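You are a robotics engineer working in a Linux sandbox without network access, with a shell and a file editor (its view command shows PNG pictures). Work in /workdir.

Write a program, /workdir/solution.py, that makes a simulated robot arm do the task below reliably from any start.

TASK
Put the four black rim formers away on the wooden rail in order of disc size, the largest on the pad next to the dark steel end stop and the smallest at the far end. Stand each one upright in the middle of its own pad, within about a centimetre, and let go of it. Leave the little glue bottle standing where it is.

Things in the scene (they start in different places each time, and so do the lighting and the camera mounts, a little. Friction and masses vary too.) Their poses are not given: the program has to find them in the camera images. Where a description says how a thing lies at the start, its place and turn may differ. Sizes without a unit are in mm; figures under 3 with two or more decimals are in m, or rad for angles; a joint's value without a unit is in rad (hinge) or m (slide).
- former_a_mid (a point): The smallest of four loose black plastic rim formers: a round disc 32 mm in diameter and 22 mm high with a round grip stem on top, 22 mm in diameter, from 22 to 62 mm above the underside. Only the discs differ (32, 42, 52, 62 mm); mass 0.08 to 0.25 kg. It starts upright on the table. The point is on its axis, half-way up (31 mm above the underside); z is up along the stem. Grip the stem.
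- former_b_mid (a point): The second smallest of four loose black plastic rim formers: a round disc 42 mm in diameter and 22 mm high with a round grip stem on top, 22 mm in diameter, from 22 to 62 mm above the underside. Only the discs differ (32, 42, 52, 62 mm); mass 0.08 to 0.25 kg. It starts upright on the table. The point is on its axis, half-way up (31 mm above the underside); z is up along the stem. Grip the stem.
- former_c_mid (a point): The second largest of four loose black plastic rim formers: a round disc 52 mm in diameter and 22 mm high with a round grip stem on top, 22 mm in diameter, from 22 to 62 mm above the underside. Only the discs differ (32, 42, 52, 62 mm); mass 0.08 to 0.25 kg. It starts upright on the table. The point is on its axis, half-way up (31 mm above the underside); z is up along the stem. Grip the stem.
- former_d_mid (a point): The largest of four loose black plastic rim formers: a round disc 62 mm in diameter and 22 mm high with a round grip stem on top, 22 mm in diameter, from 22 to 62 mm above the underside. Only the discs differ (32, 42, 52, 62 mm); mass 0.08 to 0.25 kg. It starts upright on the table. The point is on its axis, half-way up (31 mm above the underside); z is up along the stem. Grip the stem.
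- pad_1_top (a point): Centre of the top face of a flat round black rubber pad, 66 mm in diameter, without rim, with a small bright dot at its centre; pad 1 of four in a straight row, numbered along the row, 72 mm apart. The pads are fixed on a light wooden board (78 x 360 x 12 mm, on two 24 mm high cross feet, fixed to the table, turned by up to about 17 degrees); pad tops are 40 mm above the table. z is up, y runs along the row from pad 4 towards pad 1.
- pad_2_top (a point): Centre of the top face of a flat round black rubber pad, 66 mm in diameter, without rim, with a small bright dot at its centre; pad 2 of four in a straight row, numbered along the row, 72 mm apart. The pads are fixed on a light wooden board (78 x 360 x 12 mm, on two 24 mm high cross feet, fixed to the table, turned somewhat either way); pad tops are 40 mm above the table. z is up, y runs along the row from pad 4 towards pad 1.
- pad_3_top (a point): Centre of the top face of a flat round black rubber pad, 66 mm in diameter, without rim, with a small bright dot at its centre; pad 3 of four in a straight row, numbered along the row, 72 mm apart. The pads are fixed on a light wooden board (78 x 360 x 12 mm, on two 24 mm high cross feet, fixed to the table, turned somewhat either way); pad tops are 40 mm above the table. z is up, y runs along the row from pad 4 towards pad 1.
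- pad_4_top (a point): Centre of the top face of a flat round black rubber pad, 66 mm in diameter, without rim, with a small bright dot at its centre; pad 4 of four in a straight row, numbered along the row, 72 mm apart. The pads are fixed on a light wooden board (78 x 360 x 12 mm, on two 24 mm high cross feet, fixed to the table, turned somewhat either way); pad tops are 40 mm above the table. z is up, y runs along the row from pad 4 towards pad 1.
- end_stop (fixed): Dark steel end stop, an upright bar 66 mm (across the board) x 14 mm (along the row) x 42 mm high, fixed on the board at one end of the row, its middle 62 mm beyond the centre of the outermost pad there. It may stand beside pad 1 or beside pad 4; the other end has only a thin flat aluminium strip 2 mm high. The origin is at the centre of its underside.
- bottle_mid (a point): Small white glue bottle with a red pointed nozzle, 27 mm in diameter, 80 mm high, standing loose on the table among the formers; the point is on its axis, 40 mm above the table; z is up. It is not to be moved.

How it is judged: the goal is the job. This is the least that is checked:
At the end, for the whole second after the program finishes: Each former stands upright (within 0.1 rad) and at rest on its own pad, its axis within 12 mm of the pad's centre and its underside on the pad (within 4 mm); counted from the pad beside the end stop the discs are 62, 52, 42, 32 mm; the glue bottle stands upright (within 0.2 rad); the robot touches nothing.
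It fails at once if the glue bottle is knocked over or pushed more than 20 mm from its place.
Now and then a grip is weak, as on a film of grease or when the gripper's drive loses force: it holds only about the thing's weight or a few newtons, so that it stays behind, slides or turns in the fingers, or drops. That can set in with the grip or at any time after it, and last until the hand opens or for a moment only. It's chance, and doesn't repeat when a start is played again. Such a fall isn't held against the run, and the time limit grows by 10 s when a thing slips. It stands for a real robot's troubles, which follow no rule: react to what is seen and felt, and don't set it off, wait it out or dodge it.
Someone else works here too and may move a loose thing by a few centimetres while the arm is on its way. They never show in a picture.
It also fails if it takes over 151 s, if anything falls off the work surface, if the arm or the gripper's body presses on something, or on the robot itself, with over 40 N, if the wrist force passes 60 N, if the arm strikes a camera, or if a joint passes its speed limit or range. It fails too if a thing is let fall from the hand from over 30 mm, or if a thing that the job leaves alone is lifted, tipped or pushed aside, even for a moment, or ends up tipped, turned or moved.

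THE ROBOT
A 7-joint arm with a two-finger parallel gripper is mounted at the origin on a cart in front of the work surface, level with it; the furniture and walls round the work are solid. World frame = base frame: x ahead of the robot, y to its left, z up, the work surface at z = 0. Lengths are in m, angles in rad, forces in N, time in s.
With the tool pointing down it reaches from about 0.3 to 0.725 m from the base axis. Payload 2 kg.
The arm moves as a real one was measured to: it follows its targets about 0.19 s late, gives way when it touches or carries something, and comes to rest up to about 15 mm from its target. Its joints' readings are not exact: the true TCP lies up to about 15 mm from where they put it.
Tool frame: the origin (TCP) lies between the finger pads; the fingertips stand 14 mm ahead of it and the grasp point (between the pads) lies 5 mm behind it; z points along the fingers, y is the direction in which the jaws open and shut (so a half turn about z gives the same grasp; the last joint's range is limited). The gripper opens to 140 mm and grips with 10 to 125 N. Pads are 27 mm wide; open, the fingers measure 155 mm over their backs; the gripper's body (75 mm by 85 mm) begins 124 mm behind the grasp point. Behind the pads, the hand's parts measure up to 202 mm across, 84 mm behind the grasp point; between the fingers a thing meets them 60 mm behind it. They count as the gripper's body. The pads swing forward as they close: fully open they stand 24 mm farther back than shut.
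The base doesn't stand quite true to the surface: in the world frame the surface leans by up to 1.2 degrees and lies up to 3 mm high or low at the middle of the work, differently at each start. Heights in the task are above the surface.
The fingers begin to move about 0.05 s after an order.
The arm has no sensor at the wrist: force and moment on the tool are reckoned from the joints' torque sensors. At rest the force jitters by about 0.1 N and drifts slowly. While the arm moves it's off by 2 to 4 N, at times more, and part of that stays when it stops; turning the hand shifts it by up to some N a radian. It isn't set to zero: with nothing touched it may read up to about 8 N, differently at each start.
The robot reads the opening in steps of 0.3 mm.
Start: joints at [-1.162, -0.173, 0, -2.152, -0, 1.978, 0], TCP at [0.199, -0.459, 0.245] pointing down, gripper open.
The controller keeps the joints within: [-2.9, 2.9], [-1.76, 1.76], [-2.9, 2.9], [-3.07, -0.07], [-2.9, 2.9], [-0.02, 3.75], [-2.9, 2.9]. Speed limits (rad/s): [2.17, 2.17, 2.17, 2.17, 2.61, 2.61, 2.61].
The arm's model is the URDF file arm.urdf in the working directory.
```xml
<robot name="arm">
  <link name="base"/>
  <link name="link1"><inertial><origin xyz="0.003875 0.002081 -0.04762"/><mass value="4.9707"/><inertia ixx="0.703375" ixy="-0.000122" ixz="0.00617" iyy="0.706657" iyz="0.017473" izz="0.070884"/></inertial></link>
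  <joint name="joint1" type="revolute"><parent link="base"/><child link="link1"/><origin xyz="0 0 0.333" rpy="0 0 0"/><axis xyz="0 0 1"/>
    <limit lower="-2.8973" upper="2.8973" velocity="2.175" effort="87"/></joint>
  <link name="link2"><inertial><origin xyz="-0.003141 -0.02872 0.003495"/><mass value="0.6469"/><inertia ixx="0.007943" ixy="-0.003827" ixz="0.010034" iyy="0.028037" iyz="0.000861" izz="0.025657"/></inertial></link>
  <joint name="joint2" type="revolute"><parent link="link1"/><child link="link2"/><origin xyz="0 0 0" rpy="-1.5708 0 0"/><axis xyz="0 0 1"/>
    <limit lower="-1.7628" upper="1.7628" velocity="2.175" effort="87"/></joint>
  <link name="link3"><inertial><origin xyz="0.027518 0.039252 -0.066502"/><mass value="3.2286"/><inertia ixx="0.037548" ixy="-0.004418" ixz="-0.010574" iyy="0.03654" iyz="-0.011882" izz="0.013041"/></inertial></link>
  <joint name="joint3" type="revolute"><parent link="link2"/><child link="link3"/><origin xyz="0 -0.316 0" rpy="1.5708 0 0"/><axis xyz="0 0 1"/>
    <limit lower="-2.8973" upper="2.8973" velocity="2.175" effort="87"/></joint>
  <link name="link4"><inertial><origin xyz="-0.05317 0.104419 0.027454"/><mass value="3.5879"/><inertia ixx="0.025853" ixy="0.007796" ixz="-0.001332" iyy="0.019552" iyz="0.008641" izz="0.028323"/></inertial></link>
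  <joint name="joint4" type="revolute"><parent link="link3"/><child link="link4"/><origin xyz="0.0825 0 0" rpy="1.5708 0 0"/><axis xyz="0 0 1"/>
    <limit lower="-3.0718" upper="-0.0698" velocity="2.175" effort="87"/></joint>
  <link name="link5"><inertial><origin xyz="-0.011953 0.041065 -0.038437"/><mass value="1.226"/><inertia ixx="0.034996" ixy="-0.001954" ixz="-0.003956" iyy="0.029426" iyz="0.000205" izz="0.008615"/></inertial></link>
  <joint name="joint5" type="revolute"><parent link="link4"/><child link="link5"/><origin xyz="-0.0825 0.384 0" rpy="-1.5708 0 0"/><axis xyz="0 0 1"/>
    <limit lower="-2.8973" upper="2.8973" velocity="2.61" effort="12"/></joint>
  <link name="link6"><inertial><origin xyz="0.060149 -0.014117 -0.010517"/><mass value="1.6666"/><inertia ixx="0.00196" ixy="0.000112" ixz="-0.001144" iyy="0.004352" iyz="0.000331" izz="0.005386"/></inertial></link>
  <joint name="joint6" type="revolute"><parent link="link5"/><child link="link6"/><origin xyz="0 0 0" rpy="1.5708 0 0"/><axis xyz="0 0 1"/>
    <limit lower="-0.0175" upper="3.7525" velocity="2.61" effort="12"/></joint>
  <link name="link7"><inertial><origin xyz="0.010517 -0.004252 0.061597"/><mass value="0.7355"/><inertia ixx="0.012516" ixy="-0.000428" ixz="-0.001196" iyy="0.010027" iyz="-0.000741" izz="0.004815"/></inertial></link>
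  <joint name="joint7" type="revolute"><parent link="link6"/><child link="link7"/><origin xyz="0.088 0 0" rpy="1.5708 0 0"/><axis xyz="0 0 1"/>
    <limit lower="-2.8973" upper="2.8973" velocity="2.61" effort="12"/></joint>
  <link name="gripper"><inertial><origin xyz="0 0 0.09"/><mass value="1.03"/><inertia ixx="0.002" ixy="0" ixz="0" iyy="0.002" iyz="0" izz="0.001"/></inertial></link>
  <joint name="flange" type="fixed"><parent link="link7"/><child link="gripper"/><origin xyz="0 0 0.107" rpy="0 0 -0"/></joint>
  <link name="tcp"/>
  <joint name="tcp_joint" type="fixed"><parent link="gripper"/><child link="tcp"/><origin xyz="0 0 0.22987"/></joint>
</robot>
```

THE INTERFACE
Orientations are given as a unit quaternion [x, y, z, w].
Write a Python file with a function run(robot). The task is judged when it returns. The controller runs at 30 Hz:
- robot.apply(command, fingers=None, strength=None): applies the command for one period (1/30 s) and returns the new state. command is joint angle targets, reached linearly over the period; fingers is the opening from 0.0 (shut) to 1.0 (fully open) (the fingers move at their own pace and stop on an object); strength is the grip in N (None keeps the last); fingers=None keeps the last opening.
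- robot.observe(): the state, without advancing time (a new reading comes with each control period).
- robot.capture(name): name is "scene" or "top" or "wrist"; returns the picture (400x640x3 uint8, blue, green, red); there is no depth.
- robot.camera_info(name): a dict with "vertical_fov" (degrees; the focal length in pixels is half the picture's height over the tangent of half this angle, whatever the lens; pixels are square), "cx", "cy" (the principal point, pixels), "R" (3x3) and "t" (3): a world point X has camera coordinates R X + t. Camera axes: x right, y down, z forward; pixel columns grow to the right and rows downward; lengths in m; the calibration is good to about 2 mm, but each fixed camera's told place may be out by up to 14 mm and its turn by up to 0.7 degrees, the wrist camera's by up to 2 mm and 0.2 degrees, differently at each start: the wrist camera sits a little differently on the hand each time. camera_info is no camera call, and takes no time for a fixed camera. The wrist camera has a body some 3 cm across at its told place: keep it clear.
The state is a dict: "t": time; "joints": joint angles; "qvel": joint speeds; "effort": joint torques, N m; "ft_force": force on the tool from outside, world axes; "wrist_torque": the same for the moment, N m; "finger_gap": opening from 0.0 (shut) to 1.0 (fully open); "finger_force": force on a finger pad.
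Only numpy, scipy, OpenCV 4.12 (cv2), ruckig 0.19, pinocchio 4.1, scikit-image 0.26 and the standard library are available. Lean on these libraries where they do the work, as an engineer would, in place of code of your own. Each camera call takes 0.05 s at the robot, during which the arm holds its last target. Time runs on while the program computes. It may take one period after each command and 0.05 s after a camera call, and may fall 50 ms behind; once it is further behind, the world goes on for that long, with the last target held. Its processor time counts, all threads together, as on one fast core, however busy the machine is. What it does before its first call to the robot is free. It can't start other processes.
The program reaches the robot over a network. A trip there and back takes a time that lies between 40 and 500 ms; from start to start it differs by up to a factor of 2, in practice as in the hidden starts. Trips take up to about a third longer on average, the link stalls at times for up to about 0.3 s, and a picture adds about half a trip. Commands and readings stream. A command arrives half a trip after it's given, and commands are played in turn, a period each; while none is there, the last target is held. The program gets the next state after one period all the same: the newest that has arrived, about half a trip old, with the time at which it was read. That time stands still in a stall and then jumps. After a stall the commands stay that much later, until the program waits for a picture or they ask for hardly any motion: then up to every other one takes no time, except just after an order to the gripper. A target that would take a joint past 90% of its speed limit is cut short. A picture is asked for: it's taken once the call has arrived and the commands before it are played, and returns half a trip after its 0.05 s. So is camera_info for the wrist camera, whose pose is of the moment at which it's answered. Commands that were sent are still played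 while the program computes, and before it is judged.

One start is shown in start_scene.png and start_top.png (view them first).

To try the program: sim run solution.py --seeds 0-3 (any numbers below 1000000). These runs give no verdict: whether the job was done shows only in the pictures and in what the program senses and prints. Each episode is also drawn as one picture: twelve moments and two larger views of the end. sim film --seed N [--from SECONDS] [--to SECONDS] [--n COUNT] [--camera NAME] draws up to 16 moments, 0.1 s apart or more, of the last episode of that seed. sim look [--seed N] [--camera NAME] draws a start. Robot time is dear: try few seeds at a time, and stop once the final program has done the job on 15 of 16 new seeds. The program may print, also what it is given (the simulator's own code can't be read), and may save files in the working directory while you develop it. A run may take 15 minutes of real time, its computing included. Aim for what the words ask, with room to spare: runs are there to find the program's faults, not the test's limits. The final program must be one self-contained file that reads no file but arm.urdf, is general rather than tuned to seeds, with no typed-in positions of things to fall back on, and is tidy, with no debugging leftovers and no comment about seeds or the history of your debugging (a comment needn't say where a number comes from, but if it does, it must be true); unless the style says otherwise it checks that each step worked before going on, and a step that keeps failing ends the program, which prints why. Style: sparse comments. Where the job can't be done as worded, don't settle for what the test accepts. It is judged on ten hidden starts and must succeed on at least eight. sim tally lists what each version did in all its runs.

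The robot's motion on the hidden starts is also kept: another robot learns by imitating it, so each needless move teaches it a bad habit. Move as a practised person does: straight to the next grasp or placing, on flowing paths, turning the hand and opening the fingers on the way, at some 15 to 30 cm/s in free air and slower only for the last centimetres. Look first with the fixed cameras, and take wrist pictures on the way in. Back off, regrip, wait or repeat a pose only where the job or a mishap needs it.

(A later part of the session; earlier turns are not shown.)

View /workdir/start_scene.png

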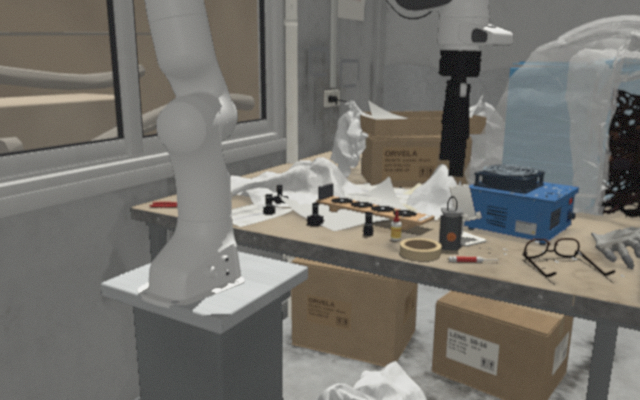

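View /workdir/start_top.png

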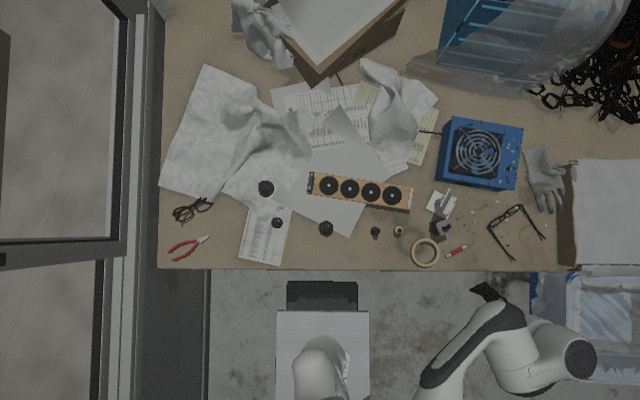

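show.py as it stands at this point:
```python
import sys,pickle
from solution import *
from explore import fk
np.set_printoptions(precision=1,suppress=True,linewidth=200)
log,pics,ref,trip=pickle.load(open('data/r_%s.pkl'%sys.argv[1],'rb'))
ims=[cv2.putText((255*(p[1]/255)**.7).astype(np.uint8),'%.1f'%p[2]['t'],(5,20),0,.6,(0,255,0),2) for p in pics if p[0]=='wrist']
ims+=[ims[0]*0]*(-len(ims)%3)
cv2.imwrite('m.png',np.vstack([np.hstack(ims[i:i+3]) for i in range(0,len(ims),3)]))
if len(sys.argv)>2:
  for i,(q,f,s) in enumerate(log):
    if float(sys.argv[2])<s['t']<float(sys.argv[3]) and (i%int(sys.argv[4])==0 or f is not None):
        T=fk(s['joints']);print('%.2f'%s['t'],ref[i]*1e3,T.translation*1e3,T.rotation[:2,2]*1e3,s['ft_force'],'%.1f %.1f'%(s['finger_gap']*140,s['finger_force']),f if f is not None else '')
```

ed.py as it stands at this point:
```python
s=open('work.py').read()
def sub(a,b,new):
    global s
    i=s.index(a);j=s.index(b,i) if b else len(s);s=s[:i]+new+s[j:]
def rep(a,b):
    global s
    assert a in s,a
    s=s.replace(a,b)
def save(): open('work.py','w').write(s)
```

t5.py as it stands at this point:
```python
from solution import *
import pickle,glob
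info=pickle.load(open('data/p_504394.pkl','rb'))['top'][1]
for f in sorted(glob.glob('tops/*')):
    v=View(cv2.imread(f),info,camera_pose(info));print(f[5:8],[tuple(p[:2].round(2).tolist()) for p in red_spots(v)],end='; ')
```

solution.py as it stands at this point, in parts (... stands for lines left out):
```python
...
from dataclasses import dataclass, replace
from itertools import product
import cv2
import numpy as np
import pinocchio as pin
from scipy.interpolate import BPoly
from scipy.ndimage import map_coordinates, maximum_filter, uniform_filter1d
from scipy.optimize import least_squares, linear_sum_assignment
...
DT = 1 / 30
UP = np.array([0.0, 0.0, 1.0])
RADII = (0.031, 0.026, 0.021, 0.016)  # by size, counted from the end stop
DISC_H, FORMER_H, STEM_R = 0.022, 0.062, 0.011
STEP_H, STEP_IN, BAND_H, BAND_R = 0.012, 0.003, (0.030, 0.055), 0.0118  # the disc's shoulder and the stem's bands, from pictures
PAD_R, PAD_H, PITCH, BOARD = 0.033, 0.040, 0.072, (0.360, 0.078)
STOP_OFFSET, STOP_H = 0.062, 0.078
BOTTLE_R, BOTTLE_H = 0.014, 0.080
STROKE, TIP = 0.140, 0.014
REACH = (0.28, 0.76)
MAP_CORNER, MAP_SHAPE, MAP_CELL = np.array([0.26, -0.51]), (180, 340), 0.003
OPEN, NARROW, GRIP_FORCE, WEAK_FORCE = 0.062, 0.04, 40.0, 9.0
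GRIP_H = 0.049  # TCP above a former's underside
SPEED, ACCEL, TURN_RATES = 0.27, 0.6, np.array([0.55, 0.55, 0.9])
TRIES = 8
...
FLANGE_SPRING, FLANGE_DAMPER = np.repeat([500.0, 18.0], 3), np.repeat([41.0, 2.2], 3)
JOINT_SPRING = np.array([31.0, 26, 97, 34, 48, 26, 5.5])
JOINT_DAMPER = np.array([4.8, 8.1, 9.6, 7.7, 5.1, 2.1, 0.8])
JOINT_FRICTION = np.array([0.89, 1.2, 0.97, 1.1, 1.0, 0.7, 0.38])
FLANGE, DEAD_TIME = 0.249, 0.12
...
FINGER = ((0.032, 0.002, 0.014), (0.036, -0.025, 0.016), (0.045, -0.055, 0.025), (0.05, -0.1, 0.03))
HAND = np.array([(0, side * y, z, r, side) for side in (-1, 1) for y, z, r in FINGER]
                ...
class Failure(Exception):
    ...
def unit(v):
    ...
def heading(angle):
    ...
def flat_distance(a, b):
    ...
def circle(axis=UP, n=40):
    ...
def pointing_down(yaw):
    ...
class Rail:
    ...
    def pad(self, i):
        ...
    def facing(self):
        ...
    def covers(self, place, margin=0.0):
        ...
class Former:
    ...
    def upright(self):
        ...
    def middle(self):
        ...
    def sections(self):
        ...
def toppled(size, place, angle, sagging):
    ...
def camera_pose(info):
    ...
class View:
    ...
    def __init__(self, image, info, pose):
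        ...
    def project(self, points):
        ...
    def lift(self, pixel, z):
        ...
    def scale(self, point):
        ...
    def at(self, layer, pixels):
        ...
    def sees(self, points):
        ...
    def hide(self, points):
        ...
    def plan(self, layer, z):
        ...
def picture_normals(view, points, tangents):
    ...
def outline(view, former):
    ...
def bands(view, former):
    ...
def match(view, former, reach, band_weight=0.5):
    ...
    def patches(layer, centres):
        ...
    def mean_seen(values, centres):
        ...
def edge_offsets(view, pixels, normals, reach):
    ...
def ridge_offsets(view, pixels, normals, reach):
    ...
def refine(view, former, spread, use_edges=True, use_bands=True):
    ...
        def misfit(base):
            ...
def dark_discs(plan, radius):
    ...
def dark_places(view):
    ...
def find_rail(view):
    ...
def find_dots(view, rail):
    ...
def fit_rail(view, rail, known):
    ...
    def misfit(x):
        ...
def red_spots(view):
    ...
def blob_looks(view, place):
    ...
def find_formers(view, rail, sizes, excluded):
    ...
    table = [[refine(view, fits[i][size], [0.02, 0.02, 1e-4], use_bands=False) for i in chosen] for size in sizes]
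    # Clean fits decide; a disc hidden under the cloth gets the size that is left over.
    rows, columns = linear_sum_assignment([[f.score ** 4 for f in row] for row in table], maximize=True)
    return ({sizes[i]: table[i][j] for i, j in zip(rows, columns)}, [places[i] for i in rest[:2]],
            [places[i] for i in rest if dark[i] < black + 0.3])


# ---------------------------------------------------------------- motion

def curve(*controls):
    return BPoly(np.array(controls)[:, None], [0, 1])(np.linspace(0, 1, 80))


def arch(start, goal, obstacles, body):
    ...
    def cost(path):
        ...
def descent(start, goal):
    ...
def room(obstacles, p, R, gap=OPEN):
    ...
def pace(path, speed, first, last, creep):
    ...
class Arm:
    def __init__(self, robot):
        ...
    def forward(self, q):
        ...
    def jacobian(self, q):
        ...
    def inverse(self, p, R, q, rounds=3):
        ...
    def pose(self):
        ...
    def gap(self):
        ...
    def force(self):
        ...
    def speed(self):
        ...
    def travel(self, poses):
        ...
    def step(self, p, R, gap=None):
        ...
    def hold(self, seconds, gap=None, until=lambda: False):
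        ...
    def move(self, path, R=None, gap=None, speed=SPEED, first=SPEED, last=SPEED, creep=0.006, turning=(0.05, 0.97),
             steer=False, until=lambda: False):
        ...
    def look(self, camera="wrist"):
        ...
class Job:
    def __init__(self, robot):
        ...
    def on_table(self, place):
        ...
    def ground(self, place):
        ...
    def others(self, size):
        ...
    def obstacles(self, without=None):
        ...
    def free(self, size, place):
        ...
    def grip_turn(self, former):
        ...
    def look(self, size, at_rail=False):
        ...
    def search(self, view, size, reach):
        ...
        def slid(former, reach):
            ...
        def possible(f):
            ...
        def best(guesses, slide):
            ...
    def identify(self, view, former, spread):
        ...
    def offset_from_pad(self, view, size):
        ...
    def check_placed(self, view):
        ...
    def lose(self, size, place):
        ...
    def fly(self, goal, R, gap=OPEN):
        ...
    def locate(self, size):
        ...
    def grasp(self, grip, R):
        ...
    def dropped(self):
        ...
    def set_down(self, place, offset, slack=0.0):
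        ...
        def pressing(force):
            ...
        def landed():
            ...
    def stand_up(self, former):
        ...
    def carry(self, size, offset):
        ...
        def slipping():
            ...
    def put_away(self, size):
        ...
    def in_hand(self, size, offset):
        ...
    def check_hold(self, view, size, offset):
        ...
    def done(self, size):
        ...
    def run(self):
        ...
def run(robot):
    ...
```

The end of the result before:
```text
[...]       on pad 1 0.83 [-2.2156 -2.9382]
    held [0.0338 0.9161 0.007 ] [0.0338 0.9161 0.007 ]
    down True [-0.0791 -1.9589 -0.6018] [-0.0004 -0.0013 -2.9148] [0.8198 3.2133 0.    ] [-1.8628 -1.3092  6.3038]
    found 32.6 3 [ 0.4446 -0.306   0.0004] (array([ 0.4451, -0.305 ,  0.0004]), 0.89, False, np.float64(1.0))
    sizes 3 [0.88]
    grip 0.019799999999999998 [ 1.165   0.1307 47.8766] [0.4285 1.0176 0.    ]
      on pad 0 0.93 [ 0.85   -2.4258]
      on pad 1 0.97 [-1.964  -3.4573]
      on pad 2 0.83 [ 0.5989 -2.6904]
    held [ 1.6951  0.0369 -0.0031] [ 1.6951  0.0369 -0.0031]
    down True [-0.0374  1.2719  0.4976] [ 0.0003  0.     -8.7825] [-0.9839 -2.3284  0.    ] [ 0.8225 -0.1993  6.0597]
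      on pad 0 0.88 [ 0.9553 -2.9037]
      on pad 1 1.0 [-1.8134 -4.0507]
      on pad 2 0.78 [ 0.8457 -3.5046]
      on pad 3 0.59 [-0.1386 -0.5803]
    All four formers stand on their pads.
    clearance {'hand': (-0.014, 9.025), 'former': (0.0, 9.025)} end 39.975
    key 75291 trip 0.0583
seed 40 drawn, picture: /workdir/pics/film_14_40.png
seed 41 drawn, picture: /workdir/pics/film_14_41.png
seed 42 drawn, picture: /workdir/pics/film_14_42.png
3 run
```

```bash
cd /workdir; python show.py 268503; python -c "
import cv2;m=cv2.imread('m.png');cv2.imwrite('m2.png',m[800:2400])"; python show.py 359025 13.8 17 2 | cut -c1-120; python -c "
import cv2;m=cv2.imread('m.png');cv2.imwrite('m.png',m[:800])"
```

View /workdir/m2.png

View /workdir/m.png

View /workdir/pics/film_14_41.png

```text
14.07 [ 506.7 -313.3  128.6] [ 505.5 -314.4  126.4] [-6.7 -6.9] [0.9 0.9 1.9] 62.0 0.0 
14.15 [ 506.4 -313.3  128.3] [ 505.5 -314.4  126.4] [-6.7 -6.9] [0.7 0.9 1.9] 62.0 0.0 
14.21 [ 505.3 -313.2  127. ] [ 505.5 -314.4  126.4] [-6.7 -6.9] [0.6 0.9 1.8] 62.0 0.0 
14.28 [ 502.6 -313.1  124. ] [ 505.5 -314.4  126.4] [-6.7 -6.9] [0.5 0.9 2. ] 62.0 0.0 
14.35 [ 498.4 -312.9  119.3] [ 505.5 -314.4  126.4] [-6.7 -6.9] [0.5 0.8 2.2] 62.0 0.0 
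14.41 [ 494.5 -312.7  113. ] [ 505.5 -314.4  126.4] [-6.8 -6.9] [0.9 0.9 2.5] 62.0 0.0 
14.48 [ 493.3 -312.6  104.7] [ 504.9 -314.2  125.5] [-7.2 -6.5] [1.2 0.7 2.9] 62.0 0.0 
14.54 [ 493.  -312.6   95.4] [ 503.4 -314.1  123.1] [-7.3 -6.5] [ 1.8 -0.5  3. ] 62.0 0.0 
14.62 [ 493.  -312.6   86.4] [ 499.7 -314.   118. ] [-7.3 -6.5] [ 1.6 -0.9  3.8] 62.0 0.0 
14.67 [ 493.  -312.6   78.9] [ 496.7 -313.9  113.8] [-7.7 -6.5] [ 0.2 -1.9  3.9] 62.0 0.0 
14.73 [ 493.  -312.6   72.7] [ 494.3 -314.1  107.1] [-6.5 -7.3] [ 0.  -2.6  4.7] 62.0 0.0 
14.81 [ 493.  -312.6   67.7] [ 493.6 -314.    98.2] [-5.4 -7.9] [ 0.  -0.9  4.3] 62.0 0.0 
14.87 [ 493.  -312.6   63.6] [ 493.5 -313.9   90.9] [-5.  -8.1] [ 1.1 -1.5  4.4] 62.0 0.0 
14.95 [ 493.  -312.6   60.2] [ 494.  -313.8   88.1] [-3.3 -9.1] [-4.5  2.8 17.2] 62.0 2.3 
15.02 [ 493.  -312.6   59.4] [ 494.  -313.8   88. ] [-2.7 -9.5] [-5.9  3.7 20.6] 62.0 2.4 
15.04 [ 493.  -312.6   59.4] [ 494.  -313.8   87.9] [-2.3 -9.7] [-6.2  4.  21.4] 62.0 2.5 0.44285714285714284
15.08 [ 493.  -312.6   59.5] [ 494.1 -313.8   87.9] [ -1.4 -10.3] [-6.7  4.2 22.9] 62.0 2.7 
15.15 [ 493.  -312.6   60.4] [ 494.2 -313.9   87.7] [  0.6 -11.5] [-6.9  4.7 24.3] 62.0 2.9 
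15.20 [ 493.  -312.6   63.2] [ 494.3 -313.9   87.6] [  2.2 -12.5] [-7.   5.2 25.2] 62.0 3.1 
15.28 [ 493.  -312.6   68.6] [ 494.4 -314.    87.7] [  4.3 -13.7] [-4.2  3.1 19.6] 62.0 2.5 
15.34 [ 493.  -312.6   76.7] [ 494.4 -314.    87.6] [  4.2 -13.7] [-4.4  3.3 20.8] 62.0 2.5 
15.42 [ 493.  -312.6   87.4] [ 494.4 -314.    87.7] [  4.4 -13.8] [-3.5  2.7 18.1] 62.0 2.3 
15.47 [ 493.  -312.6  100.7] [ 494.4 -314.    87.9] [  4.6 -13.9] [-2.4  1.8 14.3] 62.0 1.8 
15.55 [ 493.1 -312.6  115.7] [ 494.4 -314.    88.1] [  4.6 -13.9] [-0.2  0.2  8.8] 62.0 1.0 
15.61 [ 493.5 -312.5  130.2] [ 494.3 -314.    88.3] [  4.4 -13.8] [ 1.6 -0.5  5. ] 62.0 0.2 
15.67 [ 494.5 -312.3  142.2] [ 493.6 -313.5   89. ] [  2.  -12.3] [ 1.8 -0.7  2.8] 62.0 0.0 
15.75 [ 496.5 -312.   151.5] [ 492.3 -312.7   93.8] [-3.6 -8.9] [-0.1 -0.8  0.6] 62.0 0.0 
15.81 [ 500.  -311.3  157.9] [ 492.1 -312.7  101.3] [-6.6 -7.1] [ 0.2 -0.1  0.9] 62.0 0.0 
15.88 [ 504.9 -310.4  161.3] [ 492.7 -313.1  113. ] [-8.4 -6.1] [ 0.3 -0.6  0.3] 62.0 0.0 
15.94 [ 509.3 -309.6  162.4] [ 493.8 -313.9  125.7] [-8.7 -5.9] [-0.9 -1.6  2.2] 62.0 0.0 
16.01 [ 511.8 -309.2  162.6] [ 495.5 -314.7  137.4] [-8.1 -6.3] [ 0.4 -2.1  1.8] 62.0 0.0 
16.08 [ 512.6 -309.   162.6] [ 498.6 -315.   148. ] [-6.9 -6.9] [-1.7 -0.9  2.6] 62.0 0.0 
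16.14 [ 512.6 -309.   162.6] [ 502.4 -314.7  153.8] [-5.6 -7.4] [-1.4 -0.7  2.9] 62.0 0.0 
16.21 [ 512.6 -309.   162.6] [ 506.9 -313.5  157.8] [-4.5 -7.6] [-1.  -0.4  4. ] 62.0 0.0 
16.27 [ 512.6 -309.   162.6] [ 509.8 -312.4  159.7] [-4.  -7.5] [-0.5  0.1  3.9] 62.0 0.0 
16.68 [ 512.6 -309.   162.6] [ 512.  -311.3  160.9] [-3.1 -7.8] [-1.   0.4  3.9] 62.0 0.0 
16.74 [ 512.4 -309.1  162.3] [ 512.  -311.3  160.9] [-3.1 -7.8] [-1.   0.5  3.9] 62.0 0.0 
16.78 [ 511.3 -309.3  161. ] [ 512.  -311.3  160.9] [-3.1 -7.8] [-1.   0.3  4.2] 62.0 0.0 
16.86 [ 508.6 -309.9  158. ] [ 512.  -311.3  160.9] [-3.1 -7.8] [-1.   0.3  4.2] 62.0 0.0 
16.93 [ 504.2 -310.9  153.1] [ 512.  -311.3  160.9] [-3.1 -7.8] [-1.   0.4  4.1] 62.0 0.0
```

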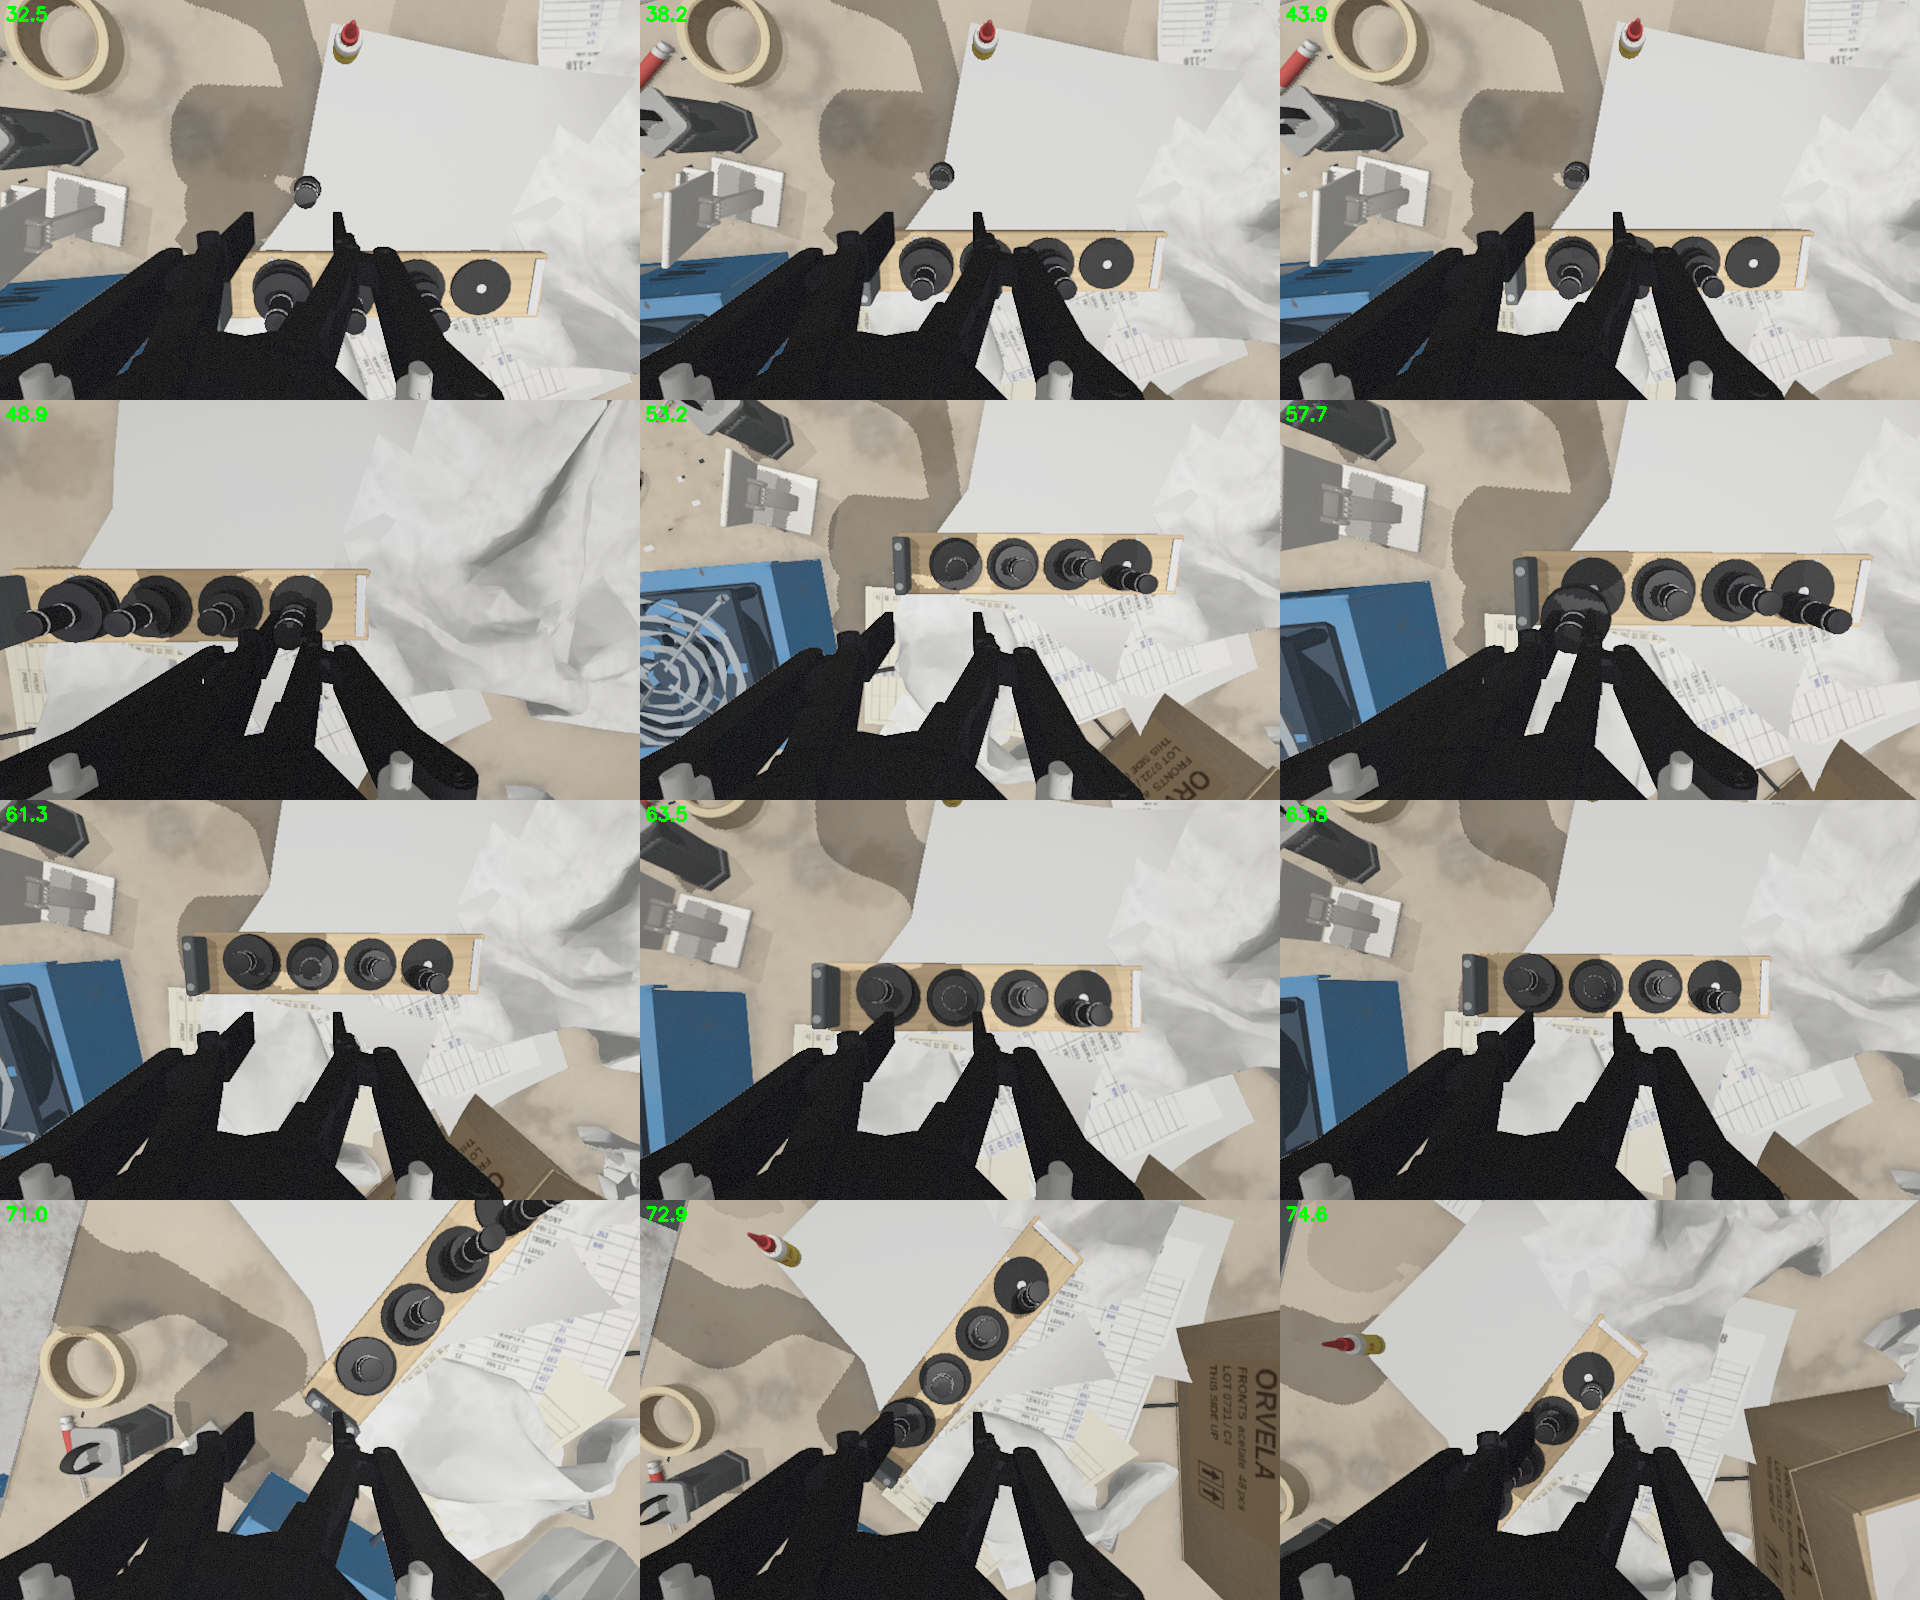

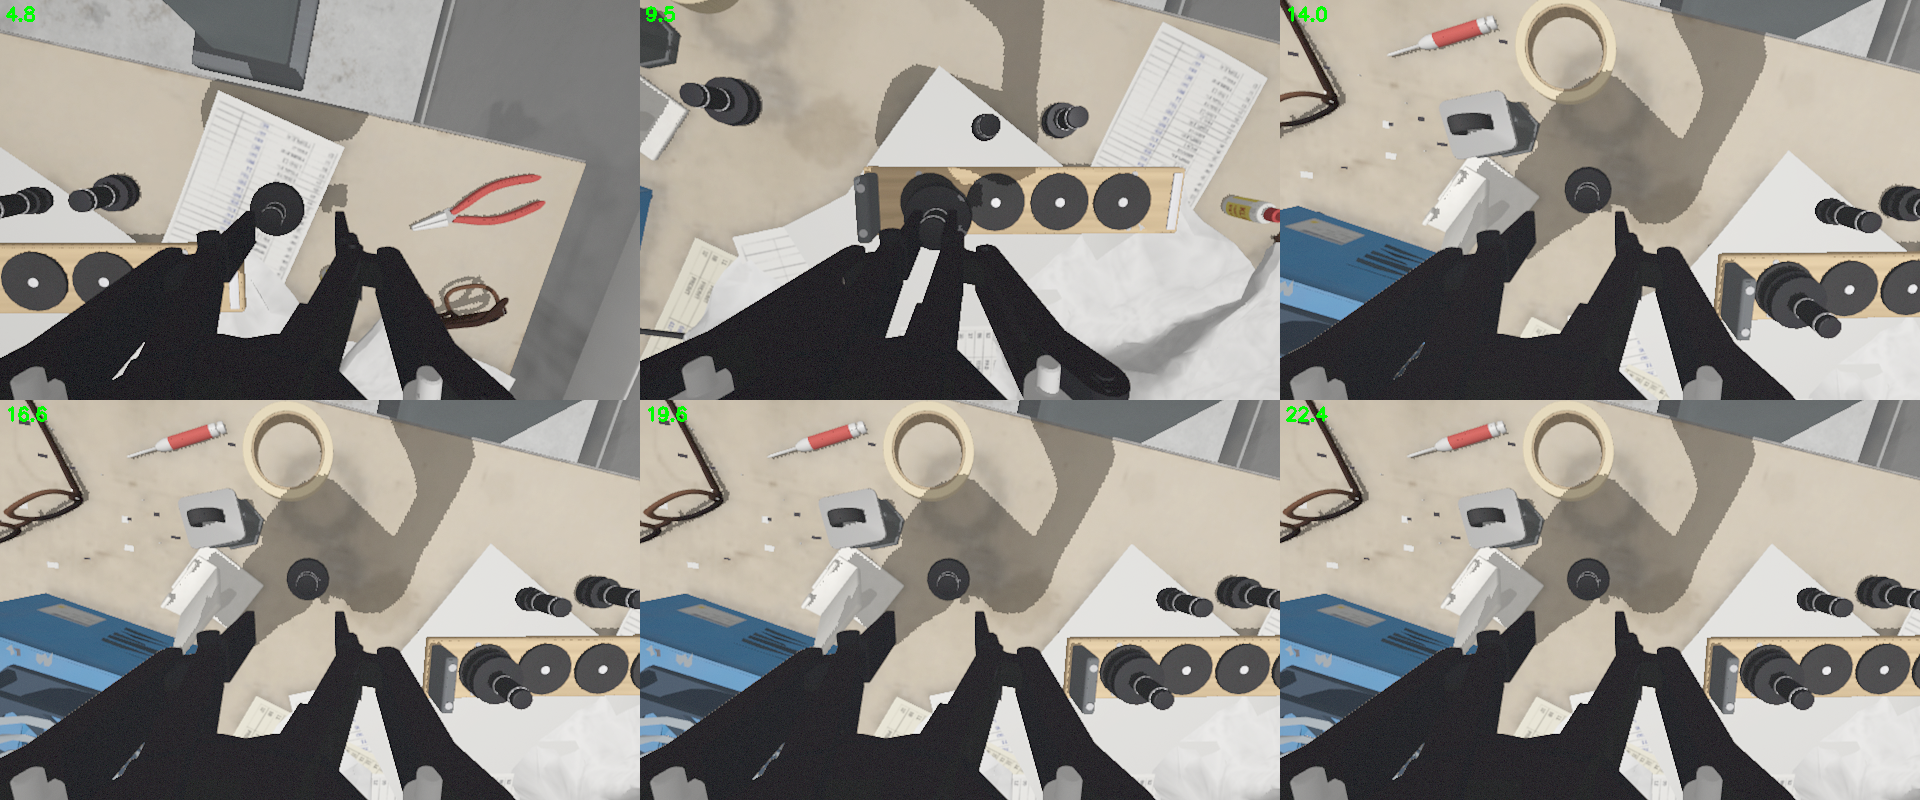

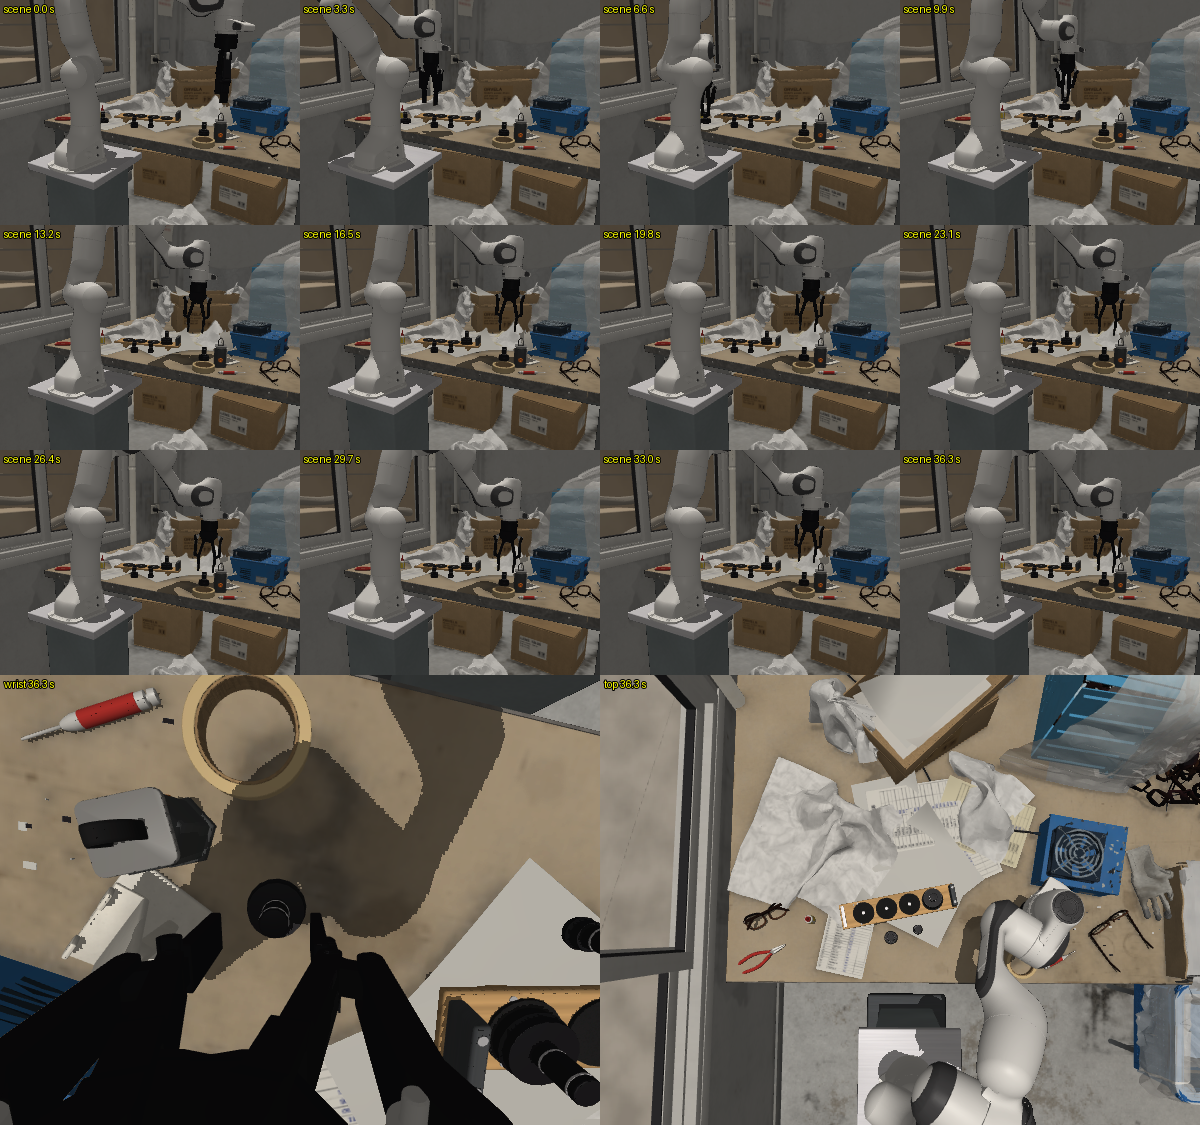

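```bash
cd /workdir; python - <<'E'
from ed import *
rep('''# ---------------------------------------------------------------- motion''','''def busy_places(view, work):
    """Places round the area of the work (given by its points) where something unknown seems to stand."""
    plan = view.plan(view.raw, 0.03)
    edges = (cv2.morphologyEx(plan, cv2.MORPH_GRADIENT, np.ones((3, 3), np.uint8)) > 0.25).astype(np.float32)
    known = np.zeros(MAP_SHAPE, np.uint8)
    hull = cv2.convexHull(((work[:, :2] - MAP_CORNER) / MAP_CELL).astype(np.int32)[:, ::-1].copy())
    cv2.fillConvexPoly(known, hull, 1)
    cv2.polylines(known, [hull], True, 1, round(0.085 / MAP_CELL))
    density = cv2.blur(edges * (1 - known), (13, 13)) * (1 - known)
    return [np.append(MAP_CORNER + 4 * MAP_CELL * cell, 0.0) for cell in np.argwhere(density[::4, ::4] > 0.33)]


# ---------------------------------------------------------------- motion''')
save()
E
cat > t9.py <<'E'
from work import *
import pickle,glob
info=pickle.load(open('data/p_504394.pkl','rb'))['top'][1];out=[]
for n in (41,42,23,10,20,25,30,35,49,72,90,75,45,60,74,15):
    v=View(cv2.imread('tops/t%d.png'%n),info,camera_pose(info));rail=find_rail(v);F,sp,cl=find_formers(v,rail,range(4),red_spots(v))
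    B=busy_places(v,np.vstack([[f.base for f in F.values()],rail.pad([-.9,3.9])]))
    im=cv2.resize(v.image[110:290,180:480],None,fx=1.6,fy=1.6);P=lambda p:tuple(((v.project(p)-[180,110])*1.6).astype(int))
    for p in B: cv2.circle(im,P(p+UP*.03),1,(0,255,0),-1)
    out.append(im)
cv2.imwrite('m.png',np.vstack([np.hstack(out[i:i+4]) for i in range(0,16,4)]))
E
python t9.py
```

View /workdir/m.png

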